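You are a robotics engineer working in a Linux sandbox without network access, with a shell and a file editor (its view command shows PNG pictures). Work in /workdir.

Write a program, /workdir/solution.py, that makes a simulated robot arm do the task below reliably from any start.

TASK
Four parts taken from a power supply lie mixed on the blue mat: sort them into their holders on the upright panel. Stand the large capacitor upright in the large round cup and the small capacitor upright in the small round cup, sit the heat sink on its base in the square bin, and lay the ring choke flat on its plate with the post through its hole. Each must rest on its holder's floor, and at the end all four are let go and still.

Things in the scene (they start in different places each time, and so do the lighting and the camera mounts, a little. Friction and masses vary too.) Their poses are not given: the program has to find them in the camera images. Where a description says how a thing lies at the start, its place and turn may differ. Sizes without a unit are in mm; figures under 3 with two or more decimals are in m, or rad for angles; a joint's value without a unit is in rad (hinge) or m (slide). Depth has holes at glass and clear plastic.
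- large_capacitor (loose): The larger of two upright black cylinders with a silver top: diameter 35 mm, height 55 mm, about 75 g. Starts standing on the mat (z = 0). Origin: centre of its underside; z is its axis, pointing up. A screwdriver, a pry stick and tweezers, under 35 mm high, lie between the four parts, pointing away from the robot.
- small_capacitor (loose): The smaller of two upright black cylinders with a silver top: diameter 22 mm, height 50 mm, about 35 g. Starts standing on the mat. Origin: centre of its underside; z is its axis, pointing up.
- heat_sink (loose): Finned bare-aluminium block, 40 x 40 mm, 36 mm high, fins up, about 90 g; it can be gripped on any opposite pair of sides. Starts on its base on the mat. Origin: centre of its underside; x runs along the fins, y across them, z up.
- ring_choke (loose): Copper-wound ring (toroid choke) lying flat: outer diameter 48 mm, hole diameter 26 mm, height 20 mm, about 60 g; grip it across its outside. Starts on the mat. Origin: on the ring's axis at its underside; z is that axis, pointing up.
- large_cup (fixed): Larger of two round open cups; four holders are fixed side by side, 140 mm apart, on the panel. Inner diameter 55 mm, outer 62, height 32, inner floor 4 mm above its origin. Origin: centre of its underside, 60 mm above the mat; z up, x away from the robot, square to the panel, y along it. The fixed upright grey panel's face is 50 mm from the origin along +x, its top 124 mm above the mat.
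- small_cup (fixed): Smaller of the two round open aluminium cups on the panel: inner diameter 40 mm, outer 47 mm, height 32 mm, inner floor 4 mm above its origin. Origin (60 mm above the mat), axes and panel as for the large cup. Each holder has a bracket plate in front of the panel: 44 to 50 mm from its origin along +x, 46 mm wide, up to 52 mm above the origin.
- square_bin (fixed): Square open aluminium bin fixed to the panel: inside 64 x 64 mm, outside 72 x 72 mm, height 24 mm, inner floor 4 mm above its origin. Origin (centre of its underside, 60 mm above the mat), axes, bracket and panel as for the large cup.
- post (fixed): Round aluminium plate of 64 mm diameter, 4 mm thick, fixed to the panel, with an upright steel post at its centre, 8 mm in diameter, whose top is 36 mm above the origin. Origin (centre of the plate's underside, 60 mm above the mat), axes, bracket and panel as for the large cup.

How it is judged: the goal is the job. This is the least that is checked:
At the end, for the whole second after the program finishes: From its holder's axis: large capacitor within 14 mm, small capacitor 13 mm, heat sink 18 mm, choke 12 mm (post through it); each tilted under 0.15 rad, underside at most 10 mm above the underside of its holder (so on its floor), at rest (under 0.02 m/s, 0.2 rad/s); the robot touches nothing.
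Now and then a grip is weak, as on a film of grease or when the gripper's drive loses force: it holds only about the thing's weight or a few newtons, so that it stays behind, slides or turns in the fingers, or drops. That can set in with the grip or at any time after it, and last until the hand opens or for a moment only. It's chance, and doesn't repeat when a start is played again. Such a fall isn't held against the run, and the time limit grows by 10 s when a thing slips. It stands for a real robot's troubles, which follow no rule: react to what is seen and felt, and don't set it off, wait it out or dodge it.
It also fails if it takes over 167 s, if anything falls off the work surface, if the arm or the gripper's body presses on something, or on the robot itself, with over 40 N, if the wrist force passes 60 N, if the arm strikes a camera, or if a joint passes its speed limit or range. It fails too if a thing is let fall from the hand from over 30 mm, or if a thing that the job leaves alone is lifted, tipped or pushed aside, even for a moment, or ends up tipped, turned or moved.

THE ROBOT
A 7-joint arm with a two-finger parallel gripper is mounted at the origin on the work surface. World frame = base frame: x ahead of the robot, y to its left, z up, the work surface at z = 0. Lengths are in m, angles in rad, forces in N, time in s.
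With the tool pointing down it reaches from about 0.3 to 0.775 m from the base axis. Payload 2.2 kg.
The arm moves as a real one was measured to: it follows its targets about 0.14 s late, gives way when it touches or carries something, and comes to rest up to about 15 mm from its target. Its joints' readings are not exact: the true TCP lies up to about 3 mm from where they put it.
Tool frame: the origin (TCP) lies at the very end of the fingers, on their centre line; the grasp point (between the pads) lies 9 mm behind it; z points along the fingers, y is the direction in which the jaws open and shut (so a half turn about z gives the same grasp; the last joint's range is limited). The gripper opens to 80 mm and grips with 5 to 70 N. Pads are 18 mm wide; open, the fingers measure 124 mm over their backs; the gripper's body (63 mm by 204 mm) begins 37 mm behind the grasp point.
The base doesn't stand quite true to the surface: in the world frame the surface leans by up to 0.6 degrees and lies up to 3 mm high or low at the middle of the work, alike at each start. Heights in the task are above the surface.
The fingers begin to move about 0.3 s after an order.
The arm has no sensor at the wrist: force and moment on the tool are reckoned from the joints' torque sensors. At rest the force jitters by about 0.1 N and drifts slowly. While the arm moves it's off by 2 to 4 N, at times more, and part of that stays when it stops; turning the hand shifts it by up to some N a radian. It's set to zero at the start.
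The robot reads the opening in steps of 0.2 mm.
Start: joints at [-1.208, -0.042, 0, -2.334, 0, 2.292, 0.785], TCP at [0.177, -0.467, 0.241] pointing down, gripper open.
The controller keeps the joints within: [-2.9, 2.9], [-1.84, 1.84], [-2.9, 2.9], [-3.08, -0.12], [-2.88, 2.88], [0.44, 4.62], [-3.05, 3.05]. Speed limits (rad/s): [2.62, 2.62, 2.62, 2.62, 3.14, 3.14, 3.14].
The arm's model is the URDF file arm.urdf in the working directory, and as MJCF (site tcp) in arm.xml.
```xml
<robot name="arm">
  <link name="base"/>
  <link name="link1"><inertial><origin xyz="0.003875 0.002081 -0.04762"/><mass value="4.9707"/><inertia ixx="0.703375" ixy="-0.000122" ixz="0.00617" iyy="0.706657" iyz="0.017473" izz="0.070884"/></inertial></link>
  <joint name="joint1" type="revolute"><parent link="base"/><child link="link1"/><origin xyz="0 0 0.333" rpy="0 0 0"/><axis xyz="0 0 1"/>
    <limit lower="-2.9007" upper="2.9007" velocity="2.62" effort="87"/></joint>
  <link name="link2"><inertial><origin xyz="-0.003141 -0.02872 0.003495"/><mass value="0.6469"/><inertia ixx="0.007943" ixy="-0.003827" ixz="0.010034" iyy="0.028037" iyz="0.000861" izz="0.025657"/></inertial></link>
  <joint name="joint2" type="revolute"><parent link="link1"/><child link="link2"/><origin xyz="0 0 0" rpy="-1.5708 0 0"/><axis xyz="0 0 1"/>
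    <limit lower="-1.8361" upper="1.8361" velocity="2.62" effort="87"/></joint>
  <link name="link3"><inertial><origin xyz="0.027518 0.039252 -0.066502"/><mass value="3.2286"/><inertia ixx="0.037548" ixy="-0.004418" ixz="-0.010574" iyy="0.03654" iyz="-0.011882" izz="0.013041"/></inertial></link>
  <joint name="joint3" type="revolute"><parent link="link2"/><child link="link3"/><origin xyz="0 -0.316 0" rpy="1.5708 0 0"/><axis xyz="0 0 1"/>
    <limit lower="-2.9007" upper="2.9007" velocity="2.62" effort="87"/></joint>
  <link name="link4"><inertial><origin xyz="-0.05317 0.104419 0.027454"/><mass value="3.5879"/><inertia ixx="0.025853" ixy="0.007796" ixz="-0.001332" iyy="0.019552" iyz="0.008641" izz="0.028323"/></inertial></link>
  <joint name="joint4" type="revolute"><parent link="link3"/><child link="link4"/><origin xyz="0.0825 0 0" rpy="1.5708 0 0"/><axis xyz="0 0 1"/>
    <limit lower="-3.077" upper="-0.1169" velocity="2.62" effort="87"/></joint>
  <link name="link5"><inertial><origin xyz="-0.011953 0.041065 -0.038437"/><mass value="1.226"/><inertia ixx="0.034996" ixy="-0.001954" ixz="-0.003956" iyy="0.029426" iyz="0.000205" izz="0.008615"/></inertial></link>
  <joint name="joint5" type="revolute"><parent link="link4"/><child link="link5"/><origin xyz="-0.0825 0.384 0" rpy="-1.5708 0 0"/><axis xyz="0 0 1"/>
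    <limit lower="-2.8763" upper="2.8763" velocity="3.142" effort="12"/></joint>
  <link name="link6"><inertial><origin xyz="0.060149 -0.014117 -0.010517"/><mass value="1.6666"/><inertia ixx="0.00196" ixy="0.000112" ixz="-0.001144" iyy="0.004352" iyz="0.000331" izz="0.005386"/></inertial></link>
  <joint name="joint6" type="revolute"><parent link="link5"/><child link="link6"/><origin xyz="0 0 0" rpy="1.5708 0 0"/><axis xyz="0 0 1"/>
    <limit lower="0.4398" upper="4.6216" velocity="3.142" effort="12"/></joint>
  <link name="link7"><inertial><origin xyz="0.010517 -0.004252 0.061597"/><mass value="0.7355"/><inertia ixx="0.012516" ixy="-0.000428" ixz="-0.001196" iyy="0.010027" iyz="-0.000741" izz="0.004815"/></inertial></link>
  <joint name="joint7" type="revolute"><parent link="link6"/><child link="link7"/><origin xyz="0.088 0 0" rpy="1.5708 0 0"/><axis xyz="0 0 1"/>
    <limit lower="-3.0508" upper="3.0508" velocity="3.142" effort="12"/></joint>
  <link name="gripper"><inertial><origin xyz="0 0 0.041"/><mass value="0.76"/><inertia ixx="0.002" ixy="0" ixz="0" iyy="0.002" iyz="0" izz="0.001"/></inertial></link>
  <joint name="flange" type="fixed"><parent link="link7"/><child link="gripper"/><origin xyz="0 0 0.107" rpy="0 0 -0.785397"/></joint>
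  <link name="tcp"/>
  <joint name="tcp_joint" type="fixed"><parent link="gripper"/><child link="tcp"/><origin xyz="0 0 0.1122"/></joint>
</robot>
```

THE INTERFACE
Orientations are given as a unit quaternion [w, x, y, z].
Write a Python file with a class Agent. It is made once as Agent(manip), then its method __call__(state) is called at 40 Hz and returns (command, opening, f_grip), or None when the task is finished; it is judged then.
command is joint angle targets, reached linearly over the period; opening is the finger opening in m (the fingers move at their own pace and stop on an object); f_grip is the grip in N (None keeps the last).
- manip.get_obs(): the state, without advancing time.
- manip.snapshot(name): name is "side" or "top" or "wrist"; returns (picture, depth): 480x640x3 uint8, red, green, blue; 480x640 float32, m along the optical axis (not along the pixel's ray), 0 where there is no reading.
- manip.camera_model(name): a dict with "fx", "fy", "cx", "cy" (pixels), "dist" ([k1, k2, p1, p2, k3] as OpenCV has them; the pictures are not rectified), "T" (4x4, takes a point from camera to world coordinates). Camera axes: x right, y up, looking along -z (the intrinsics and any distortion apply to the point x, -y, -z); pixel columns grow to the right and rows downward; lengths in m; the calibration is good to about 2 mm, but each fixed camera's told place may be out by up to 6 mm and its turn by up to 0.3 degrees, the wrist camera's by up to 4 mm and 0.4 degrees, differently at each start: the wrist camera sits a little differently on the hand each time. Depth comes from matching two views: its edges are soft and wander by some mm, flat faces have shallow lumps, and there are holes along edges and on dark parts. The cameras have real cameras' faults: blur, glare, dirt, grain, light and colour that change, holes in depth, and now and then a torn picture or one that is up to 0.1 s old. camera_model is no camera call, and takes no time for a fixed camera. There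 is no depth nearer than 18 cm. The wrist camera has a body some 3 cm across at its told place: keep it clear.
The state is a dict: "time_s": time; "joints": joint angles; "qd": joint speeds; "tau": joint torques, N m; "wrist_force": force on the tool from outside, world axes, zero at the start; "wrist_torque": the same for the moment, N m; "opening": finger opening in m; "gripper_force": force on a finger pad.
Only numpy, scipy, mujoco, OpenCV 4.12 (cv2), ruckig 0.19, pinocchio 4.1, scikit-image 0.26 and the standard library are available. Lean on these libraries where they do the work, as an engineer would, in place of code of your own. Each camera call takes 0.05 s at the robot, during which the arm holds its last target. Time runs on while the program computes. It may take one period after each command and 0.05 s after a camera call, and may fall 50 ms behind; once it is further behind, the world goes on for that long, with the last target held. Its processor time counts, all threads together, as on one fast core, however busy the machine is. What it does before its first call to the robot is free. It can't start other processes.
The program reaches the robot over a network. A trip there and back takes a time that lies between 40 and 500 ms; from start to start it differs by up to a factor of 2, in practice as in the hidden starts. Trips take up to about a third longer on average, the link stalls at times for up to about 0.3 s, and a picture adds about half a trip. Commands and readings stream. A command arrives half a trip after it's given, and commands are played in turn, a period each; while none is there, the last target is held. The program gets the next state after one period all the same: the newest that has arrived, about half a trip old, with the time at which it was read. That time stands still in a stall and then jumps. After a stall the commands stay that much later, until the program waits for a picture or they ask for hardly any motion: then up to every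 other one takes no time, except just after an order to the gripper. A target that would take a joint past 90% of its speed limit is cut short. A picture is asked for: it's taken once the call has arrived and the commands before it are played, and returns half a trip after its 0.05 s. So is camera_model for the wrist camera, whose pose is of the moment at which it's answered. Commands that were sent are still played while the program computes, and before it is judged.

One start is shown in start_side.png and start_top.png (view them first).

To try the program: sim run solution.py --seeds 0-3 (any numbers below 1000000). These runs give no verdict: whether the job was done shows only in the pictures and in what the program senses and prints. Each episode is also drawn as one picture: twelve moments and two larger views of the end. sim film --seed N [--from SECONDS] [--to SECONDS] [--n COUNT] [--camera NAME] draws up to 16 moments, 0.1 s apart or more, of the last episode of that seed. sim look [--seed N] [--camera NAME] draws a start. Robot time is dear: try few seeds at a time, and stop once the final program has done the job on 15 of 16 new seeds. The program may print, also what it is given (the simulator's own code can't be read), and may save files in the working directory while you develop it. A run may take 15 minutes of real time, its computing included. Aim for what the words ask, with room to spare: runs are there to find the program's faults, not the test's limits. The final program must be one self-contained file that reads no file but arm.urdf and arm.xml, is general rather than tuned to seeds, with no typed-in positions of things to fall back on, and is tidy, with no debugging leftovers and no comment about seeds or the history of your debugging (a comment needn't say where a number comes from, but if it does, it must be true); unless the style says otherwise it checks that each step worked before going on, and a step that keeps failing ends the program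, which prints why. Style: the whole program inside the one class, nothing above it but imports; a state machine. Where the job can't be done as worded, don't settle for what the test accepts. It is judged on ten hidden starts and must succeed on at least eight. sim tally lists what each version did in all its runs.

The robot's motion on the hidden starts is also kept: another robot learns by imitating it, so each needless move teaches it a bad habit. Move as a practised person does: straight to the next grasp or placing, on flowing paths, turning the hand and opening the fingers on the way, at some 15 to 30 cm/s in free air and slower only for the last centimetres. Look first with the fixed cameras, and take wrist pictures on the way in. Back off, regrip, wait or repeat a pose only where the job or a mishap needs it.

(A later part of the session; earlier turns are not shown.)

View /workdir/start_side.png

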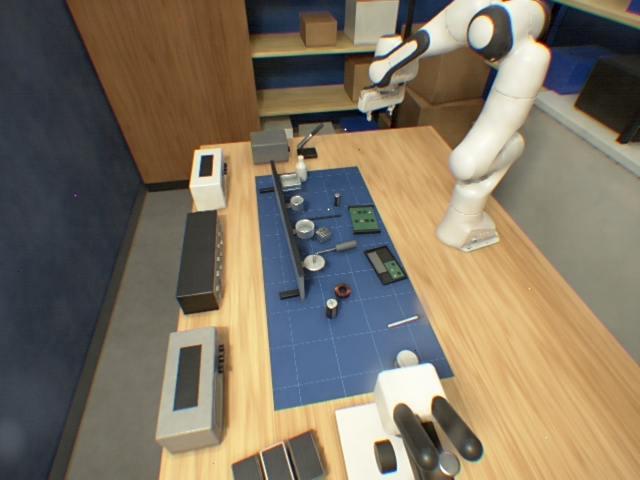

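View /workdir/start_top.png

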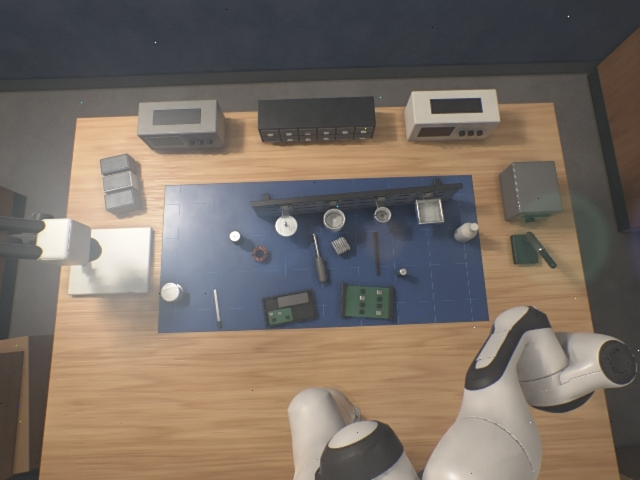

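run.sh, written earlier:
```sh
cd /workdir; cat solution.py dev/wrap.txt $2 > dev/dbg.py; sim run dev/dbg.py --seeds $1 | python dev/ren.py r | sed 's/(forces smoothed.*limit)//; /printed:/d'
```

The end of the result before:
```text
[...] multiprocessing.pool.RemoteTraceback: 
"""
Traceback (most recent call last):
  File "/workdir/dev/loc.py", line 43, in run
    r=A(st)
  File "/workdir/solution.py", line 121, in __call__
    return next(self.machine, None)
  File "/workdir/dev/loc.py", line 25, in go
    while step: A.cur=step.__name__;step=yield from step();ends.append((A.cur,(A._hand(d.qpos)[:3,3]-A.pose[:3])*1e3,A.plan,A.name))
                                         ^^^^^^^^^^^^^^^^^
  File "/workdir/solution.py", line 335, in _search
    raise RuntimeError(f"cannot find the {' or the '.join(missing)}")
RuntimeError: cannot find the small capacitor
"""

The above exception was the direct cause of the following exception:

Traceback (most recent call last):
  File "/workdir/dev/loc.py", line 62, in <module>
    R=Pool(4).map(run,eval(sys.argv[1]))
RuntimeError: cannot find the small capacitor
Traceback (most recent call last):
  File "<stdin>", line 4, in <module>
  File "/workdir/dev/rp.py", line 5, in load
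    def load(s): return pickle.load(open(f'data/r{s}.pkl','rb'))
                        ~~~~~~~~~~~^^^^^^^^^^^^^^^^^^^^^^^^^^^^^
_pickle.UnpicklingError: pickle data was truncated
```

```bash
cd /workdir && wc solution.py && sed -n 1,520p solution.py
```

```bash
cd /workdir && sed -n 520,1000p solution.py
```

```bash
cd /workdir && sed -n 1000,1500p solution.py
```

```bash
cd /workdir && cat dev/run.sh dev/wrap.txt dev/ed.py dev/drop.txt dev/fall.py; sim tally; ls dev data pics | head -150
```

```text
 1468  8699 77874 solution.py
import itertools
from collections import Counter, deque
from types import SimpleNamespace as Record

import cv2
import mujoco
import numpy as np
import ruckig
from scipy import ndimage, optimize
from scipy.spatial import cKDTree
from scipy.spatial.transform import Rotation


class Agent:
    """Sorts four power-supply parts into their holders.

    A state machine. Each state is a generator method that yields robot commands and returns
    the next state:

        survey -> choose -> approach -> grasp -> carry -> insert -> release -> choose ...
        choose -> search (a part is out of sight) or inspect (all are placed) -> end
        grasp -> set_down (the only possible grip is not fit for the holder) -> release
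        carry, insert, set_down -> lose (the part slipped out) -> choose

    A hand pose is [x, y, z, yaw, tilt, elbow, forearm]: the grasp point, the hand's heading, its
    lean back about the jaw axis, and the preferred angles of joints 3 and 5. Heights are above
    the mat, except in `self.pose`. The panel with its holders is called the rack.
    """

    # Solids are upright prisms: half width, bottom, top, and half width and floor of a cavity.
    PARTS = {
        "large capacitor": Record(half=0.0175, z0=0, z1=0.055, hole=0, floor=0, round=True,
                                  mass=0.075, holder="large cup"),
        "small capacitor": Record(half=0.011, z0=0, z1=0.050, hole=0, floor=0, round=True,
                                  mass=0.035, holder="small cup"),
        "heat sink": Record(half=0.020, z0=0, z1=0.036, hole=0, floor=0, round=False,
                            mass=0.090, holder="bin"),
        "ring choke": Record(half=0.024, z0=0, z1=0.020, hole=0.013, floor=-0.01, round=True,
                             mass=0.060, holder="plate"),
    }
    FLOOR = 0.064
    HOLDERS = {
        "large cup": Record(half=0.031, z0=0.06, z1=0.092, hole=0.0275, floor=FLOOR, round=True),
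        "small cup": Record(half=0.0235, z0=0.06, z1=0.092, hole=0.020, floor=FLOOR, round=True),
        "bin": Record(half=0.036, z0=0.06, z1=0.084, hole=0.032, floor=FLOOR, round=False),
        "plate": Record(half=0.032, z0=0.06, z1=FLOOR, hole=0, floor=0, round=True),
    }
    POST = Record(half=0.004, z0=FLOOR, z1=0.096, hole=0, floor=0, round=True)
    SLOTS = 0.14 * (np.arange(4) - 1.5)
    PANEL = Record(face=0.050, bracket=0.044, top=0.124, half=0.30)

    DT = 0.025
    PAD = 0.009            # half a pad's side, and the grasp point's distance from the TCP
    FLANGE = 0.103         # from the grasp point back to the flange
    GRIP = 40.0
    TRAVEL_Z = 0.175       # the empty hand clears everything on the mat
    RACK_VIEW_Z = 0.200    # the holders are far enough for the wrist camera's depth
    WIDE_VIEW_Z = 0.260    # and so are the parts that stand in them
    # Paces: top speed, acceleration, and the length at the end over which to ease in.
    FREE = Record(speed=0.28, accel=0.65, ease=0)
    LAND = Record(speed=0.22, accel=0.55, ease=0.025)
    TIGHT = Record(speed=0.09, accel=0.25, ease=0.008)
    JOINT_SPEED = 1.4
    SHIFT_COST = 8.0       # of a grasp that can only shift a toppled part, not right it
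    TRIES = 4

    # The arm's measured response: stiffness and damping at the joints and at the flange, joint
    # friction, and the torques and the mass that its controller does not make up for.
    K_JOINT = np.diag([39.2, 31.7, 53.1, 24.9, 34.7, 24.1, 9.8])
    K_FLANGE = np.diag([402.0] * 3 + [16.0] * 3)
    D_JOINT = np.diag([4.7, 6.3, 5.8, 5.6, 2.8, 2.1, 1.0])
    D_FLANGE = np.diag([35.4] * 3 + [2.1] * 3)
    FRICTION = np.array([0.97, 1.55, 0.86, 0.85, 1.10, 0.49, 0.40])
    LOAD = np.array([0.09, 0.12, 0.03, -0.55, 0.02, -0.15, 0.08])
    LOAD_MASS = 0.28

    def __init__(self, manip):
        self.manip = manip
        self.model = mujoco.MjModel.from_xml_path("arm.xml")
        self.data = mujoco.MjData(self.model)
        cv2.setNumThreads(1)
        self.machine = self._run()
        self.state = None
        self.failures = Counter()

        self.ray_tables = {}
        self.wrist = None           # wrist camera model, with its mount on the hand
        self.mat_z = 0.0            # the mat's height in the robot's frame, near the hand
        self.rack = None            # x, y, yaw of the middle of the row of holders
        self.slot = {}              # holder -> its place along the rack
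        self.found = {}             # loose part -> 4x4 pose
        self.placed = {}            # placed part -> 4x4 pose
        self.confirmed = set()      # placed parts that have been seen in their holders
        self.fallen = set()         # parts that may lie any way up
        self.clutter = np.empty((0, 3))     # points on other things, from the top camera
        self.nearby = np.empty((0, 3))      # points around the part, from the wrist camera
        self.aligned = False        # whether the top camera's findings are tied to the wrist's
        self.sighting = None        # the wrist picture in which a missing part has just been found
        self.outlines = {n: self._outline(s) for n, s in {**self.PARTS, **self.HOLDERS}.items()}

        self.name = None            # the part being worked on
        self.plan = None
        self.held = None            # its 4x4 pose in the hand
        self.way_out = []           # legs with which the next move must begin

        self.pose = self.q = self.target = None
        self.opening = 0.08
        self.history = deque(maxlen=48)     # the joint angles asked for in the last periods
        self.trip = 0.0             # the link's round trip
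        self.silence = 0            # periods since the last new reading
        self.backlog = 0            # periods by which stalls may have delayed the commands
        self.error = np.zeros(7)
        self.trim = np.zeros(7)
        self.sliding = np.zeros(7)  # the way each joint has lately been going, from -1 to 1

    def __call__(self, state):
        stale = self.state is not None and state["time_s"] == self.state["time_s"]
        self.silence = self.silence + 1 if stale else 0
        self.backlog = max(self.backlog, self.silence)
        self.state = state
        return next(self.machine, None)

    # ------------------------------------------------------------------ states

    def _run(self):
        step = self._survey
        try:
            while step is not None:
                step = yield from step()
        except RuntimeError as why:
            print(f"Giving up: {why}.")

    def _retry(self, why, step):
        """Returns the state that deals with a mishap, unless the mishap keeps recurring."""
        self.failures[why] += 1
        if self.failures[why] > self.TRIES:
            raise RuntimeError(f"{why}, {self.failures[why]} times")
        print(f"{self.state['time_s']:.1f} s: {why}.")
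        return step

    def _survey(self):
        """Finds the rack and the parts from above, and the wrist camera's place on the hand."""
        self.q = self.target = np.array(self.state["joints"])
        hand = self._hand(self.q)
        self.pose = self._pose(hand[:3, 3], np.arctan2(hand[1, 0], hand[0, 0]), np.arcsin(hand[2, 0]))
        self.history.extend([self.q] * self.history.maxlen)
        yield from self._hold(1)
        if not self._calibrate_wrist():
            return self._retry("the wrist camera does not show the fingers", self._survey)
        view = self._top_view()
        if not self._find_rack(view):
            return self._retry("the top camera does not show the panel", self._survey)
        self._find_parts(view)
        return self._choose

    def _choose(self):
        """Takes the nearest part next, unless another part is in the way of its grasp."""
        yield from ()
        if len(self.placed) == len(self.PARTS):
            return self._inspect
        if not self.found:
            return self._search
        options = []
        for name in sorted(self.found, key=lambda n: self._distance(self.found[n][:, 3])):
            plan = self._plan_grasp(name)
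            options.append((plan.cost if plan else np.inf, name, plan))
            others = [self._apply(T, self.outlines[n]) for n, T in self.found.items() if n != name]
            if plan and all(self._clearance([plan.pose], p, plan.opening)[0] > 0.02 for p in others):
                options = options[-1:]
                break
        _, self.name, self.plan = min(options)
        return self._approach

    def _approach(self):
        """Goes over the part, and settles the grasp from a wrist picture."""
        name, view = self.name, self.sighting
        guess = self.found[name]
        if view is None or self._distance(guess[:, 3]) > 0.09 or not self._upright(guess):
            by_rack = self._in_rack(guess[:3, 3])[0] > -0.12
            height = max(self.RACK_VIEW_Z + 0.012 if by_rack else self.TRAVEL_Z, guess[2, 3] + 0.175)
            grasp = self.plan.pose if self.plan else self._pose(guess[:3, 3], self.rack[2], 0.5)
            height += 0.025 * (grasp[4] < 0)
            yield from self._move([(self._view_pose(grasp, height), self.FREE)],
                                  opening=self.plan and self.plan.opening)
            for _ in range(2):
                view = yield from self._wrist_view()
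                if by_rack:
                    self._fit_rack(view)
                if self._locate(view, name, self._centre(name, guess), guess[:3, 2]):
                    break
            else:
                del self.found[name]
                self._scan(view)
                return self._retry(f"the {name} is not where it was thought to be", self._choose)
            if name in self.placed:
                return self._choose
            if name in self.fallen and np.linalg.norm(
                    self._centre(name, guess) - self._centre(name, self.found[name])) > 0.012:
                return self._retry(f"the {name} has not come to rest", self._choose)
        self._note_surroundings(view, name)
        self.plan = self._plan_grasp(name, self.pose)
        if self.plan is None:
            self.sighting = None
            return self._retry(f"there is no room to grasp the {name}", self._choose)
        return self._grasp

    def _grasp(self):
        """Goes down to the part and closes the fingers on it."""
        name, plan = self.name, self.plan
        above = self._aloft(plan.via, self.pose[2] - self.mat_z)
        sideways = not np.allclose(plan.via, plan.pose)
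        legs = [(above, self.FREE), (plan.via, self.FREE if sideways else self.LAND)]
        legs += [(plan.pose, self.TIGHT)] * sideways
        arrived = yield from self._move(legs, plan.opening, self._pressing(9.0), grip=True)
        self.way_out = [(plan.via, self.TIGHT)] * sideways
        self.way_out.append((self._aloft(plan.via, self.RACK_VIEW_Z), self.FREE))
        if not arrived:
            return self._retry(f"the hand met something on its way to the {name}", self._choose)
        yield from self._close()
        if self._empty() or self.state["opening"] > plan.width + 0.004:
            yield from self._open(plan.opening)
            self.fallen.add(name)
            return self._retry(f"the fingers did not get hold of the {name}", self._choose)
        self.held = np.linalg.inv(self._hand_over_mat()) @ self.found.pop(name)
        self.held[1, 3] -= self._centre(name, self.held)[1]
        self.way_out.insert(0, (self._raised(plan.pose, plan.pose[2] + 0.002), self.TIGHT))
        return self._carry if plan.final else self._set_down

    def _set_down(self):
        """Puts the part on the mat so that it can be gripped better: drawn out, or turned."""
        name, plan = self.name, self.plan
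        if plan.drawn_out:
            legs, self.way_out = self.way_out[:-1], []
            legs.append((self._raised(plan.via, plan.pose[2]), self.TIGHT))
        else:
            lean = self._rest_lean(self._righting_tilt())
            rest = self._rest_pose(lean)
            if rest is None and abs(self._righting_tilt() - lean) > 0.5:
                rest = self._rest_pose(lean + np.copysign(np.pi / 2, self._righting_tilt() - lean))
            if rest is None:
                raise RuntimeError(f"there is nowhere to put the {name} down")
            legs = [(self._aloft(rest, self.RACK_VIEW_Z), self.FREE), (rest, self.LAND)]
        pressing = self._pressing(8.0)
        yield from self._move(legs, stop=lambda: pressing() or self._empty())
        yield from self._settle()
        if self._empty():
            return self._lose
        pose = self._hand_over_mat() @ self.held
        if self._apply(pose, self.outlines[name])[:, 2].min() > 0.015:
            plan.drawn_out = False
            return self._retry(f"the {name} did not come down on the mat", self._set_down)
        self.found[name] = pose
        return self._retry(f"the {name} needs another grip", self._release)

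    def _carry(self):
        """Brings the part over its holder; a wrist picture shows both as they really are."""
        above = self._view_pose(self._seat_pose(), self.RACK_VIEW_Z)
        if not (yield from self._move([(above, self.FREE)], stop=self._empty)):
            return self._lose
        view = yield from self._wrist_view()
        if self._empty():
            return self._lose
        if not self._fit_rack(view):
            return self._retry("the wrist camera does not show the holders", self._carry)
        self._fit_held(view)
        self._confirm(view)
        self._scan(view)
        return self._insert

    def _insert(self):
        """Lowers the part until it stands on its holder's floor."""
        seat = self._seat_pose()
        above = self._aloft(seat, self.RACK_VIEW_Z)
        pressing = self._pressing(6.0)
        seat[2] -= 0.002
        yield from self._move([(above, self.FREE), (seat, self.LAND)],
                              stop=lambda: pressing() or self._empty())
        yield from self._settle()
        self.way_out = [(above, self.FREE)]
        if self._empty():
            return self._lose
        pose = self._hand_over_mat() @ self.held
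        if not self._seated(self.name, pose, 0.014):
            why = f"the {self.name} did not go into its holder"
            if self.failures[why] % 2:
                self.fallen.add(self.name)
                return self._retry(why, self._set_down)
            return self._retry(why, self._carry)
        self.placed[self.name] = pose
        return self._release

    def _release(self):
        """Lets go; the next move starts by lifting the hand off the part."""
        if not (yield from self._open(min(self.state["opening"] + 0.018, 0.08))):
            return self._retry("the fingers do not open", self._release)
        self.held = None
        self.nearby = np.empty((0, 3))
        self.way_out = [(self._aloft(self.pose, self.TRAVEL_Z), self.FREE)]
        return self._choose

    def _lose(self):
        """Looks for a part that has slipped out of the fingers."""
        self.held = None
        self.fallen.add(self.name)
        legs, self.way_out = self.way_out or [(self.pose, self.FREE)], []
        top = legs.pop()[0]
        by_rack = self._in_rack(top[:3])[0] > -0.07
        top = self._aloft(top, self.WIDE_VIEW_Z if by_rack else self.RACK_VIEW_Z)
        yield from self._move(legs + [(top, self.FREE)], opening=self.plan.opening)
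        yield from self._open(self.plan.opening)
        self.nearby = np.empty((0, 3))
        view = yield from self._wrist_view()
        self._fit_rack(view)
        self._scan(view)
        return self._retry(f"the {self.name} slipped out of the fingers", self._choose)

    def _search(self):
        """Looks under the holders and over the mat for parts that are out of sight."""
        def views(back, places, z, tilt):
            poses = [self._pose(self._from_rack([-back, v, z]), self.rack[2], tilt) for v in places]
            for pose in poses:
                pose[:2] *= max(1, 0.41 / np.hypot(*pose[:2]))
            return sorted(poses, key=self._distance)

        under = views(0.18, (-0.14, 0.14), self.TRAVEL_Z, 0.35)
        over = views(0.15, (-0.25, 0, 0.25), self.WIDE_VIEW_Z, 0.15)
        missing = self._missing()
        for pose in over + under if self.fallen & set(missing) else under + over:
            yield from self._move([(pose, self.FREE)])
            view = yield from self._wrist_view()
            self._fit_rack(view)
            self._scan(view)
            if self._missing() != missing:
                return self._choose
        raise RuntimeError(f"cannot find the {' or the '.join(missing)}")

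    def _inspect(self):
        """Draws back to see that the parts not yet seen in their holders are there."""
        places = [self.slot[self.PARTS[n].holder] for n in set(self.PARTS) - self.confirmed]
        if places:
            along = np.clip(self._in_rack(self.pose[:3])[1], max(places) - 0.21, min(places) + 0.21)
            pose = self._pose(self._from_rack([-0.06, along, self.WIDE_VIEW_Z]), self.rack[2], 0)
            yield from self._move([(pose, self.FREE)])
            view = yield from self._wrist_view()
            self._confirm(view)
        wrong = sorted(set(self.PARTS) - self.confirmed)
        if not wrong:
            print("All four parts are in their holders.")
            return None
        for name in wrong:
            del self.placed[name]
            self.fallen.add(name)
        self._scan((yield from self._wrist_view()))
        return self._retry(f"the {' and the '.join(wrong)} did not show as seated", self._choose)

    # ------------------------------------------------------------------ geometry

    @staticmethod
    def _apply(T, points):
        return np.asarray(points) @ T[:3, :3].T + T[:3, 3]

    @staticmethod
    def _frames(position, yaw, pitch=0.0, roll=0.0):
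        """4x4 poses from positions and angles; works on arrays too."""
        angles = np.stack(np.broadcast_arrays(roll, pitch, yaw), -1)
        T = np.zeros(angles.shape[:-1] + (4, 4))
        T[..., :3, :3] = Rotation.from_euler("xyz", angles).as_matrix()
        T[..., :3, 3] = position
        T[..., 3, 3] = 1
        return T

    def _hand_frames(self, poses):
        poses = np.asarray(poses)
        return self._frames(poses[..., :3], poses[..., 3], -poses[..., 4], np.pi)

    @staticmethod
    def _pose(point, yaw, tilt):
        return np.array([*point, yaw, tilt, 0, 0])

    @staticmethod
    def _raised(pose, z):
        return np.r_[pose[:2], z, pose[3:]]

    def _aloft(self, pose, z):
        """The pose raised into free air, leaning less where the arm would fold up or stretch out."""
        pose = self._raised(pose, z)
        inward = np.cos(pose[3] - np.arctan2(pose[1], pose[0]))
        while abs(pose[4] * inward) > 0.3:
            lean = pose[4] * inward
            wrist = np.hypot(*pose[:2]) - 0.21 * np.sin(lean) - 0.088 * np.cos(lean) * np.cos(pose[6])
            if lean > 0 and wrist > 0.27:
                break
            pose[4] *= 0.97
        return pose

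    def _view_pose(self, pose, z):
        """The pose at height z from which the wrist camera has a clear view of `pose`."""
        back = 0.8 * (z - pose[2]) * np.sin(pose[4])
        back = np.clip(back, -0.03, max(np.hypot(*pose[:2]) - 0.44, 0))
        view = pose.copy()
        view[:2] -= back * np.array([np.cos(pose[3]), np.sin(pose[3])])
        return self._aloft(view, z)

    def _distance(self, point):
        return np.hypot(*(point[:2] - self.pose[:2]))

    def _rack_frame(self):
        return self._frames([*self.rack[:2], 0], self.rack[2])

    def _from_rack(self, points):
        return self._apply(self._rack_frame(), points)

    def _in_rack(self, points):
        return self._apply(np.linalg.inv(self._rack_frame()), points)

    def _holder_frame(self, holder):
        return self._frames(self._from_rack([0, self.slot[holder], 0]), self.rack[2])

    def _centre(self, name, T):
        return self._apply(T, [0, 0, self.PARTS[name].z1 / 2])

    @staticmethod
    def _upright(T):
        return T[2, 2] > np.cos(0.15)

    def _seated(self, name, T, height):
        """Whether a part at this pose is inside its holder, within a height of the floor."""
        offset = T[:3, 3] - self._holder_frame(self.PARTS[name].holder)[:3, 3]
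        play = 0.014 if self.PARTS[name].round else 0.018
        return np.hypot(*offset[:2]) < play and abs(offset[2] - self.FLOOR) < height

    def _righting_tilt(self):
        """The hand's tilt at which the held part stands upright."""
        return np.arctan2(self.held[0, 2], -self.held[2, 2])

    def _seat_pose(self):
        """The hand pose that stands the held part on its holder's floor."""
        part, tilt = self.PARTS[self.name], np.clip(self._righting_tilt(), -0.15, 1.1)
        floor = self._from_rack([0, self.slot[part.holder], self.FLOOR])
        # A hand that leans well back is best lined up with the arm.
        swing = 0 if tilt < 0.4 else 0.35 if part.round else 0.12
        yaw = np.clip(np.arctan2(floor[1], floor[0]), self.rack[2] - swing, self.rack[2] + swing)
        pose = self._pose([0, 0, 0], yaw, tilt)
        pose[:3] = floor - (self._hand_frames(pose) @ self.held)[:3, 3]
        pose[5:] = self._configuration(pose)[[2, 4]]
        return pose

    @staticmethod
    def _rest_lean(righting_tilt):
        """The least number of quarter turns from upright at which a held part can be put down."""
        leans = np.array([0, 1, -1, 2, -2]) * np.pi / 2
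        return leans[np.argmax(abs(righting_tilt - leans - 0.06) < 0.85)]

    def _rest_pose(self, lean):
        """A hand pose that puts the held part on a free spot, where it can be gripped better."""
        name, tilt = self.name, np.clip(self._righting_tilt() - lean, -0.66, 0.95)
        points = np.vstack([self._rack_points(), self._loose_points()])
        spots = self._from_rack(list(itertools.product(np.arange(-0.26, -0.11, 0.02),
                                                       np.arange(-0.36, 0.37, 0.02), [0])))[:, :2]
        spots = spots[np.linalg.norm(spots, axis=1) > 0.41]
        merit = (np.minimum(cKDTree(points[:, :2]).query(spots)[0], 0.08)
                 - 0.1 * np.linalg.norm(spots - self.plan.pose[:2], axis=1))
        for _ in range(6):
            spot = spots[merit.argmax()]
            merit[np.linalg.norm(spots - spot, axis=1) < 0.05] = -1
            yaws = np.arctan2(spot[1], spot[0]) + np.pi / 4 * np.arange(-2, 5)
            for yaw in sorted(yaws, key=lambda yaw: abs(yaw - self.pose[3])):
                pose = self._pose([0, 0, 0], yaw, tilt)
                outline = self._apply(self._hand_frames(pose) @ self.held, self.outlines[name])
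                pose[:2] = spot - outline[:, :2].mean(0)
                pose[2] = max(-outline[:, 2].min() - 0.001, self._lowest(tilt) - 0.002)
                hand = self._hand_frames([pose])
                room = min(self._clearance([pose], points, self.plan.width + 0.018)[0],
                           self._part_clearance(name, hand @ self.held, points)[0])
                if room > 0.012 and (hand[0] @ self.wrist["T"])[2, 3] > 0.034 and self._set_posture(pose):
                    if self._grasp_cost(name, hand[0] @ self.held) < self.SHIFT_COST - 2:
                        return pose
        return None

    @staticmethod
    def _outline(solid):
        """Points on a solid's outer wall."""
        angle = np.linspace(0, 2 * np.pi, 8 * int(np.ceil(solid.half / 0.005)), endpoint=False)
        ring = np.c_[np.cos(angle), np.sin(angle)]
        if not solid.round:
            ring /= np.abs(ring).max(1, keepdims=True)
        levels = np.linspace(solid.z0, solid.z1, 2 + int((solid.z1 - solid.z0) / 0.015))
        return np.vstack([np.c_[ring * solid.half, np.full(len(ring), z)] for z in levels])

    @staticmethod
    def _outside(solid, points):
        """How far points, given in the solid's frame, lie outside its outer faces."""
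        x, y, z = np.moveaxis(points, -1, 0)
        across = np.hypot(x, y) if solid.round else np.maximum(abs(x), abs(y))
        return np.maximum(across - solid.half, np.maximum(solid.z0 - z, z - solid.z1))

    @staticmethod
    def _cast(solid, frames, eye, rays, grow=0.0):
        """Depth at which each ray meets the solid at each of the poses; inf for a miss."""
        frames = np.reshape(frames, (-1, 4, 4))
        turn = frames[:, :3, :3].transpose(0, 2, 1).astype(np.float32)
        o = np.einsum("nij,nj->in", turn, eye - frames[:, :3, 3]).astype(np.float32)[..., None]
        d = (turn @ rays.T).transpose(1, 0, 2) + np.float32(1e-9)

        def slab(axis, low, high):
            a, b = (low - o[axis]) / d[axis], (high - o[axis]) / d[axis]
            return np.minimum(a, b), np.maximum(a, b)

        def prism(half, low, high):
            enter, leave = slab(2, low, high)
            if solid.round:
                a = d[0] ** 2 + d[1] ** 2
                middle = -(o[0] * d[0] + o[1] * d[1]) / a
                square = middle ** 2 - (o[0] ** 2 + o[1] ** 2 - half ** 2) / a
                chord = np.copysign(np.sqrt(abs(square)), square)
                spans = [(middle - chord, middle + chord)]
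            else:
                spans = [slab(0, -half, half), slab(1, -half, half)]
            for a, b in spans:
                enter, leave = np.maximum(enter, a), np.minimum(leave, b)
```

```text
                enter, leave = np.maximum(enter, a), np.minimum(leave, b)
            return enter, leave

        enter, leave = prism(solid.half + grow, solid.z0 - grow, solid.z1 + grow)
        if solid.hole and not grow:
            a, b = prism(solid.hole, solid.floor, solid.z1 + 0.01)
            enter = np.where((a <= enter) & (enter < b), b, enter)
        return np.where(enter < leave, enter, np.inf)

    # ------------------------------------------------------------------ cameras

    @staticmethod
    def _intrinsics(camera):
        K = np.array([[camera["fx"], 0, camera["cx"]], [0, camera["fy"], camera["cy"]], [0, 0, 1]])
        return K, np.asarray(camera["dist"], float)

    def _project(self, camera, T, points):
        local = self._apply(np.linalg.inv(T), points) * [1, -1, -1]
        return cv2.projectPoints(local, np.zeros(3), np.zeros(3), *self._intrinsics(camera))[0][:, 0]

    def _view(self, name, camera, T, picture, depth):
        """A picture with a ray and a point for each pixel, and the plane of the mat in it."""
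        if name not in self.ray_tables:
            pixels = np.dstack(np.meshgrid(np.arange(640.0), np.arange(480.0))).reshape(-1, 1, 2)
            x, y = cv2.undistortPoints(pixels, *self._intrinsics(camera))[:, 0].T
            self.ray_tables[name] = np.float32(np.c_[x, -y, -np.ones(len(x))]).reshape(480, 640, 3)
        rays = cv2.transform(self.ray_tables[name], T[:3, :3])
        points = (rays[::5, ::5] * depth[::5, ::5, None] + T[:3, 3]).reshape(-1, 3)
        points = points[self._in_reach(points) & (abs(points[:, 2]) < 0.035)]
        if len(points) < 200:
            return None
        basis = np.c_[points[:, :2], np.ones(len(points))]
        plane = np.array([0, 0, np.median(points[:, 2])])
        for band in (0.010, 0.005, 0.004):
            on = abs(basis @ plane - points[:, 2]) < band
            plane = np.linalg.lstsq(basis[on], points[on, 2], rcond=None)[0]
        level = np.eye(4)
        level[2, [0, 1, 3]] = -plane
        T = level @ T
        rays = cv2.transform(self.ray_tables[name], T[:3, :3])
        return Record(camera=camera, T=T, eye=T[:3, 3], rays=rays, depth=depth, picture=picture,
                      points=rays * depth[..., None] + np.float32(T[:3, 3]), valid=depth > 0,
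                      plane=plane)

    @staticmethod
    def _in_reach(points):
        radius = np.hypot(points[..., 0], points[..., 1])
        return (points[..., 0] > 0.22) & (radius > 0.28) & (radius < 0.85)

    def _top_view(self):
        """The median of three pictures, its depth scaled so that the mat lies at z = 0."""
        camera = self.manip.camera_model("top")
        shots, times = [], [self.manip.get_obs()["time_s"]]
        for _ in range(3):
            shots.append(self.manip.snapshot("top"))
            times.append(self.manip.get_obs()["time_s"])
        self.trip = (np.median(np.diff(times)) - 0.05) / 1.5
        picture, depth = (np.maximum(np.minimum(a, b), np.minimum(np.maximum(a, b), c))
                          for a, b, c in zip(*shots))
        T = np.asarray(camera["T"])
        view = self._view("top", camera, T, picture, depth)
        return view and self._view("top", camera, T, picture, depth * float(T[2, 3] / view.eye[2]))

    def _wrist_view(self):
        """Takes a wrist picture, again if the hand was still moving or the mat is not in it."""
        view = None
        for _ in range(self.TRIES):
            yield from self._hold(4)
            picture, depth = self.manip.snapshot("wrist")
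            self.state = self.manip.get_obs()
            hand = self._hand(self.state["joints"])
            view = self._view("wrist", self.wrist, hand @ self.wrist["T"], picture,
                              cv2.medianBlur(depth, 3)) or view
            if view and self._speed() < 0.015:
                break
        if view is None:
            raise RuntimeError("the wrist camera does not show the mat")
        self.history.extend([self.q] * self.history.maxlen)
        self.backlog = 0
        self.mat_z = view.plane @ [*hand[:2, 3], 1]
        return view

    def _calibrate_wrist(self):
        """Corrects the camera's mount from the open hand's outline, which has no depth."""
        depth = self.manip.snapshot("wrist")[1]
        camera = dict(self.manip.camera_model("wrist"))
        mount = np.linalg.inv(self._hand(self.state["joints"])) @ camera["T"]
        # The body's edge, the front edges of the two fingertips, and the two pads' faces.
        marks = np.array([[0.0215, 0, -0.0417], [0.0085, -0.047, self.PAD],
                          [0.0085, 0.047, self.PAD], [0, -0.0395, self.PAD], [0, 0.0395, self.PAD]])
        middle = int(self._project(camera, mount, marks)[3:, 0].mean())
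        labels = ndimage.label(cv2.medianBlur(np.uint8(depth == 0), 5))[0]
        hand = labels == labels[-5, middle]
        edge = hand.argmax(0)
        tips = edge[middle - 140:middle - 30].min()
        pads = hand[tips + 14:tips + 38]
        left = middle - pads[:, middle::-1].argmax(1).mean()
        right = middle + pads[:, middle:].argmax(1).mean()
        if not 170 < right - left < 220:
            return False
        seen = [np.median(edge[middle - 60:middle + 60]), edge[int(left) - 36:int(left) - 12].mean(),
                edge[int(right) + 12:int(right) + 36].mean(), left, right]
        fit = optimize.least_squares(
            lambda shift: self._project(camera, mount, marks - shift)[range(5), [1, 1, 1, 0, 0]] - seen,
            np.zeros(3), x_scale=0.001)
        mount[:3, 3] += fit.x
        self.wrist = dict(camera, T=mount)
        return np.linalg.norm(fit.x) < 0.007 and abs(fit.fun).max() < 3

    def _on_panel(self, points, grow):
        """Which points lie on the panel or behind it, or on a holder's bracket."""
        u, v, z = self._in_rack(points).T
        bracket = (u > 0.03 - grow) & (z > 0.045) & (abs(v[:, None] - self.SLOTS).min(1) < 0.012 + grow)
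        return bracket | ((u > self.PANEL.bracket - grow) & (abs(v) < self.PANEL.half + 0.02))

    def _rack_pixels(self, view, mask, grow):
        """Those of the masked pixels that look at the rack."""
        rays, hit = view.rays[mask], self._on_panel(view.points[mask], grow)
        for holder, solid in self.HOLDERS.items():
            hit |= np.isfinite(self._cast(solid, self._holder_frame(holder), view.eye, rays, grow)[0])
        result = np.zeros_like(mask)
        result[mask] = hit
        return result

    # ------------------------------------------------------------------ top camera

    def _find_rack(self, view):
        """Finds the panel by its top edge, and tells the holders apart by size and height."""
        if view is None:
            return False
        height = view.points[..., 2]
        usable = view.valid & self._in_reach(view.points)
        ridge = usable & (abs(height - self.PANEL.top + 0.004) < 0.02)
        labels = ndimage.label(cv2.dilate(np.uint8(ridge), np.ones((3, 3))))[0][ridge]
        points = view.points[ridge][:, :2]
        edge = max((points[labels == i] for i in np.unique(labels)),
                   key=lambda p: np.ptp(p[:, 1]), default=None)
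        if edge is None or abs(np.ptp(edge[:, 1]) - 2 * self.PANEL.half) > 0.07:
            return False
        dx, dy, x, y = cv2.fitLine(edge, cv2.DIST_HUBER, 0, 0.001, 0.001).ravel()
        self.rack = np.array([x, y, np.arctan(-dx / dy)], float)
        middle = np.percentile(self._in_rack(np.c_[edge, 0 * edge[:, 0]])[:, 1], [0.5, 99.5]).mean()
        self.rack[:2] = self._from_rack([-self.PANEL.face, middle, 0])[:2]

        u, v, z = self._in_rack(view.points[usable & (height > 0.05)]).T
        inside = [(u > -0.04) & (u < 0.02) & (abs(v - slot) < 0.04) for slot in self.SLOTS]
        if min(i.sum() for i in inside) < 50:
            return False
        area = np.array([i.sum() for i in inside]) / np.sum(inside)
        rim = np.array([np.percentile(z[i & (np.hypot(u, v - slot) > 0.014)], 75)
                        for i, slot in zip(inside, self.SLOTS)])
        expected = {"large cup": (0.25, 0.002), "small cup": (0.16, 0.0035),
                    "bin": (0.375, -0.0015), "plate": (0.215, -0.004)}
        cost = [((area - a) / 0.02) ** 2 + ((rim - rim.mean() - r) / 0.0012) ** 2
                for a, r in expected.values()]
        self.slot = dict(zip(expected, self.SLOTS[optimize.linear_sum_assignment(cost)[1]]))
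        return True

    def _find_parts(self, view):
        """Matches each part's height and colour in a plan view; all else that stands is clutter."""
        height = view.points[..., 2]
        usable = view.valid & self._in_reach(view.points)
        usable &= ~self._rack_pixels(view, usable, 0.005)
        red, green = np.log(view.picture[..., :2] + np.float32(8)).transpose(2, 0, 1)
        layers = np.dstack([height, red, red - green, np.ones_like(red)]) * usable[..., None]
        cell, coarse = 0.003, 6
        x, y = np.meshgrid(np.arange(0.24, 0.80, cell * coarse),
                           np.arange(-0.55, 0.55, cell * coarse), indexing="ij")

        def fine(a):
            return cv2.resize(np.float32(a), None, fx=coarse, fy=coarse)

        def total(a, kernel):
            return cv2.filter2D(a, -1, np.float32(kernel))

        grid = fine(np.dstack([x, y]))
        kx, ky = np.meshgrid(*[np.arange(-12, 13) * cell] * 2, indexing="ij")
        scores = {}
        for name, part in self.PARTS.items():
            tops = np.c_[x.ravel(), y.ravel(), np.full(x.size, part.z1)]
            pixels = fine(self._project(view.camera, view.T, tops).reshape(*x.shape, 2))
            z, bright, copper, seen = cv2.split(cv2.remap(layers, pixels, None, cv2.INTER_LINEAR))
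            colour = 3 * copper if part.hole else bright
            for yaw in [0] if part.round else np.arange(6) * np.pi / 12:
                turned = self._apply(self._frames(0, -yaw), np.dstack([kx, ky, 0 * kx]))
                r = np.linalg.norm(turned, 2 if part.round else np.inf, axis=-1)
                window = r < part.half + 0.012
                face = (r < part.half - 0.001) & (r >= part.hole)
                around = (r > part.half + 0.002) & (r < part.half + 0.008)
                shape = np.clip((part.half - r) / cell + 0.5, 0, 1) * (r >= part.hole)
                shape = ndimage.gaussian_filter(shape * self._skin(part).z1, 1.6) * window
                misfit = (total(z * z / np.maximum(seen, 1e-3), window) - 2 * total(z, shape)
                          ) / np.maximum(total(seen, shape ** 2), 1e-9) + 1
                inner, outer = (total(colour, k) / np.maximum(total(seen, k), k.sum() / 4)
                                for k in (face, around))
                score = 1 - np.sqrt(abs(misfit)) + np.minimum(inner - outer, 0.5)
                scores[name, yaw] = score * (total(seen, face) > 0.55 * face.sum())
        self.found = {}
        while scores:
            name, yaw = max(scores, key=lambda key: scores[key].max())
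            if scores[name, yaw].max() < 0.82:
                break
            centre = grid.reshape(-1, 2)[scores[name, yaw].argmax()]
            self.found[name] = self._frames([*centre, 0], yaw)
            free = np.linalg.norm(grid - centre, axis=-1) > 0.03
            scores = {key: score * free for key, score in scores.items() if key[0] != name}

        standing = usable & (cv2.medianBlur(np.ascontiguousarray(height), 3) > 0.012) & (height < 0.45)
        points = view.points[standing & ~self._rack_pixels(view, standing, 0.018)]
        robot = (points[:, 2] > 0.15) & (np.hypot(*(points[:, :2] - self.pose[:2]).T) < 0.25)
        self.clutter = self._thin(points[~robot], 0.006)
        for name in self.found:
            self._unclutter(name)

    @staticmethod
    def _skin(part):
        """The part as depth sees it: a finned top reads lower than it is."""
        return part if part.round else Record(**{**vars(part), "z1": part.z1 - 0.005})

    @staticmethod
    def _thin(points, cell):
        keys = np.floor(points / cell).astype(np.int64) @ [1, 1 << 12, 1 << 24]
        return points[np.unique(keys, return_index=True)[1]]

    def _unclutter(self, name):
        local = self._apply(np.linalg.inv(self.found[name]), self.clutter)
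        self.clutter = self.clutter[self._outside(self.PARTS[name], local) > 0.022]

    # ------------------------------------------------------------------ wrist camera

    @staticmethod
    def _pixels_near(view, mask, point, radius, stride):
        """The masked pixels that look past a point within a radius."""
        rays, depth, points, mask = (a[::stride, ::stride]
                                     for a in (view.rays, view.depth, view.points, mask))
        to = np.float32(point - view.eye)
        near = mask & (to @ to - (rays @ to) ** 2 / np.einsum("ijk,ijk->ij", rays, rays) < radius ** 2)
        return Record(eye=view.eye, rays=rays[near], depth=depth[near], points=points[near],
                      relief=abs(points[near][:, 2]))

    @staticmethod
    def _gain(pixels, drawn, tolerance):
        """Per pixel, how much better than the bare scene a drawn depth explains the reading."""
        bare = np.minimum(pixels.relief / tolerance, 1)
        return (bare - np.minimum(abs(drawn - pixels.depth) / tolerance, 1)) * np.isfinite(drawn)

    @staticmethod
    def _maximise(score, start, reach, yaws, yaw_step):
        """Coarse-to-fine grid search over x, y and yaw."""
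        span = np.arange(-reach, reach + 1e-6, 0.005)
        trials = start + np.array(list(itertools.product(span, span, yaws)))
        steps = np.array(list(itertools.product((0, -1, 1), (0, -1, 1), (0, -1, 1) if yaw_step else (0,))))
        for scale in (1, 0.6, 0.35, 0.2):
            trials = trials[score(trials).argmax()] + scale * steps * [0.0025, 0.0025, yaw_step]
        return trials[score(trials).argmax()]

    def _fit_rack(self, view):
        """Fits the rack's place to wrist depth, and checks which holder is the plate."""
        def gain(holder, slot, trials):
            frames = self._frames(trials * [1, 1, 0], trials[:, 2]) @ self._frames([0, slot, 0], 0)
            drawn = self._cast(self.HOLDERS[holder], frames, view.eye, pixels[slot].rays)
            return self._gain(pixels[slot], drawn, 0.010).sum(1)

        def score(trials):
            return (sum(gain(holder, slot, trials) for holder, slot in self.slot.items())
                    - ((trials[:, 2] - self.rack[2]) / 0.005) ** 2)

        pixels = {slot: self._pixels_near(view, view.valid, self._from_rack([0, slot, 0.07]), 0.056, 4)
                  for slot in self.SLOTS}
        best = self._maximise(score, self.rack, 0.015, [0], 0.006)[None]
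        cup, plate = self.slot["large cup"], self.slot["plate"]
        if (gain("large cup", plate, best) + gain("plate", cup, best)
                > gain("large cup", cup, best) + gain("plate", plate, best) + 50
                and not {"large capacitor", "ring choke"} & set(self.placed)):
            self.slot.update({"large cup": plate, "plate": cup})
            return self._fit_rack(view)
        if score(best)[0] < 120:
            return False
        if not self.aligned:
            shift = best[0, :2] - self.rack[:2]
            self.clutter[:, :2] += shift
            for T in self.found.values():
                T[:2, 3] += shift
        self.rack, self.aligned = best[0], True
        return True

    def _locate(self, view, name, centre, up=(0, 0, 1)):
        """Finds a part near a point in a wrist picture, and records it as loose or as placed."""
        fallen = name in self.fallen
        pose = self._fit_standing(view, name, centre, self.FLOOR * (fallen and centre[2] > 0.06))
        if fallen and (pose is None or not self._upright(self._right_way_up(view, name, pose))):
            pose = self._fit_toppled(view, name, centre, up)
        if pose is None or (fallen and not self._plausible(view, name, pose)):
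            return False
        if self._upright(pose) and self._seated(name, pose, 0.005):
            self.placed[name] = pose
            self.confirmed.add(name)
            self.found.pop(name, None)
            return True
        self.found[name] = pose
        if not fallen:
            self._unclutter(name)
        elif self.PARTS[name].hole and pose[2, 2] < 0.5:
            # A ring on its edge can be laid flat either way.
            flipped = pose @ self._frames([0, 0, self.PARTS[name].z1], 0, np.pi)
            self.found[name] = min(pose, flipped, key=lambda T: self._grasp_cost(name, T))
        return True

    def _plausible(self, view, name, pose):
        """Whether a fallen part could be here: supported, not in other things, of its colour."""
        part, centre = self.PARTS[name], self._centre(name, pose)
        over_holder = any(np.hypot(*(self._holder_frame(holder)[:2, 3] - centre[:2])) < solid.half + 0.012
                          for holder, solid in self.HOLDERS.items())
        lowest = self._apply(pose, self.outlines[name])[:, 2].min()
        inside = self._outside(part, self._apply(np.linalg.inv(pose), self.clutter)) < 0
        on = np.isfinite(self._cast(part, pose, view.eye, view.rays[::3, ::3].reshape(-1, 3))[0])
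        red, green, _ = view.picture[::3, ::3].reshape(-1, 3)[on].T + 8.0
        copper = np.sum(red > 1.2 * green) > 0.15 * on.sum()
        return (lowest < (0.10 if over_holder else 0.02) and inside.sum() < 25
                and (copper or not part.hole))

    def _confirm(self, view):
        """Notes the placed parts that this picture shows standing on their holders' floors."""
        for name in set(self.placed) - self.confirmed:
            pose = self._fit_standing(view, name, self._centre(name, self.placed[name]), self.FLOOR)
            if pose is not None and self._seated(name, pose, 0.005) and (
                    name not in self.fallen or self._upright(self._right_way_up(view, name, pose))):
                self.confirmed.add(name)

    def _fit_standing(self, view, name, centre, floor):
        """The pose of a part that stands upright on a floor near a point, or None."""
        part = self._skin(self.PARTS[name])
        view = view if part.round else self._bridged(view)
        pixels = self._pixels_near(view, view.valid & (view.points[..., 2] < floor + 0.0595),
                                   centre, part.half + 0.035, 2)
        if len(pixels.depth) < 100:
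            return None
        pixels = self._before_rack(pixels)

        def frames(trials):
            return self._frames(trials * [1, 1, 0] + [0, 0, floor], trials[..., 2])

        def score(trials):
            return self._gain(pixels, self._draw(part, frames(trials), pixels), 0.014).sum(1)

        yaws, yaw_step = ([0], 0) if part.round else (np.arange(4) * np.pi / 8, 0.13)
        pose = frames(self._maximise(score, np.r_[centre[:2], 0], 0.01 if floor else 0.02,
                                     yaws, yaw_step))
        return pose if self._matches(name, part, pose, pixels) else None

    def _fit_toppled(self, view, name, centre, up):
        """The pose of a part that lies any way up near a point, or None: a random search."""
        part = self.PARTS[name]
        solid = Record(**{**vars(part), "z0": -part.z1 / 2, "z1": part.z1 / 2, "floor": -part.z1})
        seen = view if part.round else self._bridged(view)
        pixels = self._before_rack(self._pixels_near(seen, seen.valid, centre, 0.055, 3))
        random = np.random.default_rng(0)
        count = 1500
        lean = np.r_[np.tile([0, np.pi / 2], count // 3), random.uniform(0, np.pi / 2, count // 3)]
        poses = self._frames(centre + random.uniform([-0.015, -0.015, -0.03], [0.015, 0.015, 0.005],
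                                                     (count, 3)),
                             random.uniform(-np.pi, np.pi, count), lean)
        for spread in np.geomspace(1, 0.08, 10):
            erect = abs(poses[:, 2, 2])
            poses[:, 2, 3] = np.maximum(poses[:, 2, 3],
                                        solid.z1 * erect + solid.half * np.sqrt(abs(1 - erect ** 2)))
            scores = self._gain(pixels, self._draw(solid, poses, pixels), 0.012).sum(1)
            best = poses[np.argsort(-scores)[:10]]
            poses = np.repeat(best, 25, axis=0)
            poses[:, :3, 3] += random.normal(0, 0.004 * spread, (len(poses), 3))
            poses[:, :3, :3] @= Rotation.from_rotvec(
                random.normal(0, 0.25 * spread, (len(poses), 3))).as_matrix()
            poses = np.concatenate([best, poses])
        pose = self._right_way_up(view, name, best[0] @ self._frames([0, 0, solid.z0], 0), up)
        if not self._matches(name, self._skin(part), pose, pixels):
            return None
        # A pose within the fit's noise of resting on a face or on its side is taken to do so.
        centre, up = self._centre(name, pose), pose[:3, 2]
        for resting in (up * [0, 0, 1], up * [1, 1, 0]):
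            if np.linalg.norm(resting) > np.cos(0.2):
                pose[:3, :3] = Rotation.align_vectors([resting], [up])[0].as_matrix() @ pose[:3, :3]
        pose[:3, 3] += centre - self._centre(name, pose)
        return pose

    def _before_rack(self, pixels):
        """Adds the depth of the bare rack, and discounts the readings that it explains."""
        solids = [*self.HOLDERS.items(), ("plate", self.POST)]
        pixels.rack = np.min([self._cast(solid, self._holder_frame(holder), pixels.eye, pixels.rays)[0]
                              for holder, solid in solids], axis=0)
        pixels.relief = np.minimum(pixels.relief, np.maximum(pixels.rack - pixels.depth, 0))
        pixels.relief[self._on_panel(pixels.points, 0.004)] = 0
        return pixels

    def _draw(self, solid, poses, pixels):
        """The solid's depth, where the rack does not hide it."""
        drawn = self._cast(solid, poses, pixels.eye, pixels.rays)
        return np.where(drawn < pixels.rack, drawn, np.inf)

    def _matches(self, name, solid, pose, pixels):
        """Whether the readings lie on the solid, and few of them just beside it."""
        drawn = self._draw(solid, pose, pixels)[0]
        count = max(np.isfinite(drawn).sum(), 70 if name in self.fallen else 40)
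        on = (abs(drawn - pixels.depth) < 0.008) & (pixels.relief > 0.004)
        gap = self._outside(self.PARTS[name], self._apply(np.linalg.inv(pose), pixels.points))
        beside = (gap > 0.004) & (gap < 0.014) & (pixels.relief > 0.012)
        self.last_fit = (int(count), round(float(on.sum() / count), 2), round(float(beside.sum() / count), 2))
        return on.sum() > (0.6 if solid.hole else 0.66) * count and beside.sum() < 0.28 * count

    def _right_way_up(self, view, name, pose, expected=(0, 0, 1)):
        """Of the poses that have the same outline, the one that agrees with the colour picture."""
        part, centre = self.PARTS[name], self._centre(name, pose)
        red = np.log(view.picture[..., 0] + np.float32(8))
        glints = cv2.morphologyEx(cv2.GaussianBlur(red, (3, 3), 0.6), cv2.MORPH_TOPHAT, np.ones((5, 5)))

        def shade(T, points, picture=red):
            columns, rows = self._project(view.camera, view.T, self._apply(T, points)).T
            return ndimage.map_coordinates(picture, [rows, columns], order=1, mode="nearest")

        def facing(T, normal):
            return T[:3, :3] @ normal @ (view.eye - centre) / np.linalg.norm(view.eye - centre)

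        def silver_top(T):
            # Facing up, the top is bright; facing sideways it mirrors the mat, but its rim glints.
            ring, top = self.outlines[name] * [1, 1, 0], np.array([0, 0, part.z1])
            if T[2, 2] > 0.5:
                shine = np.median(shade(T, 0.6 * ring + top)) - np.percentile(shade(T, 3 * ring + top), 25)
                return shine - 0.25
            if T[2, 2] < -0.5:
                return 0
            rim = ring[ring @ T[2, :3] > 0.75 * part.half]
            return max(shade(T, rim + top + [0, 0, z], glints).max() for z in np.linspace(-0.002, 0.003, 6))

        def fins(T):
            across = np.linspace(-0.017, 0.017, 35)
            lines = [([0, 0, 1], x, part.z1) for x in np.linspace(-0.016, 0.016, 5)]
            lines += [([side, 0, 0], side * part.half, z)
                      for side in (-1, 1) for z in np.linspace(0.011, 0.033, 4)]
            score = 0
            for normal, x, z in lines:
                line = shade(T, [[x, y, z] for y in across])
                ripple = np.median(abs(line - ndimage.gaussian_filter1d(line, 2.5)))
                score += max(facing(T, normal) - 0.2, 0) * (min(ripple / 0.03, 2) - 1)
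            return score / 5

        turns = (Rotation.from_euler("x", [0, np.pi]) if part.round
                 else Rotation.create_group("O")).as_matrix()
        poses = np.tile(pose, (len(turns), 1, 1))
        poses[:, :3, :3] @= turns
        poses[:, :3, 3] = centre - poses[:, :3, 2] * part.z1 / 2
        looks = (lambda T: T[2, 2]) if part.hole else silver_top if part.round else fins
        return max(poses, key=lambda T: looks(T) + 0.03 * T[:3, 2] @ expected)

    def _fit_held(self, view):
        """Corrects the held part's pose, should it have slid or turned, from its depthless outline."""
        mount = self.wrist["T"]
        eye, rays = mount[:3, 3], cv2.transform(self.ray_tables["wrist"][::3, ::3], mount[:3, :3])
        front, back = (eye + rays * ((x - eye[0]) / np.minimum(rays[..., :1], -1e-3))
                       for x in (0.011, -0.011))
        between = np.maximum(abs(front[..., 1]), abs(back[..., 1])) < self.plan.width / 2 - 0.002
        clear = (front[..., 2] > self.PAD + 0.002) | (between & (front[..., 2] > -0.029))
        part = self.PARTS[self.name]
        blind = cv2.morphologyEx(np.uint8(~view.valid), cv2.MORPH_CLOSE,
                                 np.ones((1, 1 if part.round else 19)))
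        rays, blind = rays[clear], blind[::3, ::3][clear] > 0
        near = np.isfinite(self._cast(part, self.held, eye, rays, 0.014)[0])
        rays, blind = rays[near], blind[near]

        def poses(trials):
            shift = np.c_[trials[:, 0], 0 * trials[:, 0], trials[:, 1]]
            return self._frames(shift, 0, trials[:, 2]) @ self.held

        def score(trials):
            wrong = np.isfinite(self._cast(part, poses(trials), eye, rays)) != blind
            risen = np.maximum(trials[:, :2] @ self.held[[0, 2], 2], 0)
            return -wrong.sum(1) - abs(trials) @ [1000, 1000, 100] - 6000 * risen

        best = self._maximise(score, np.zeros(3), 0.01, np.linspace(-0.75, 0.75, 11), 0.08)
        self.last_held = (best * [1000, 1000, 57.3], score(np.array([best, 0 * best])))
        if np.hypot(*best[:2]) > 0.0025 or abs(best[2]) > 0.1:
            self.held = poses(best[None])[0]
```

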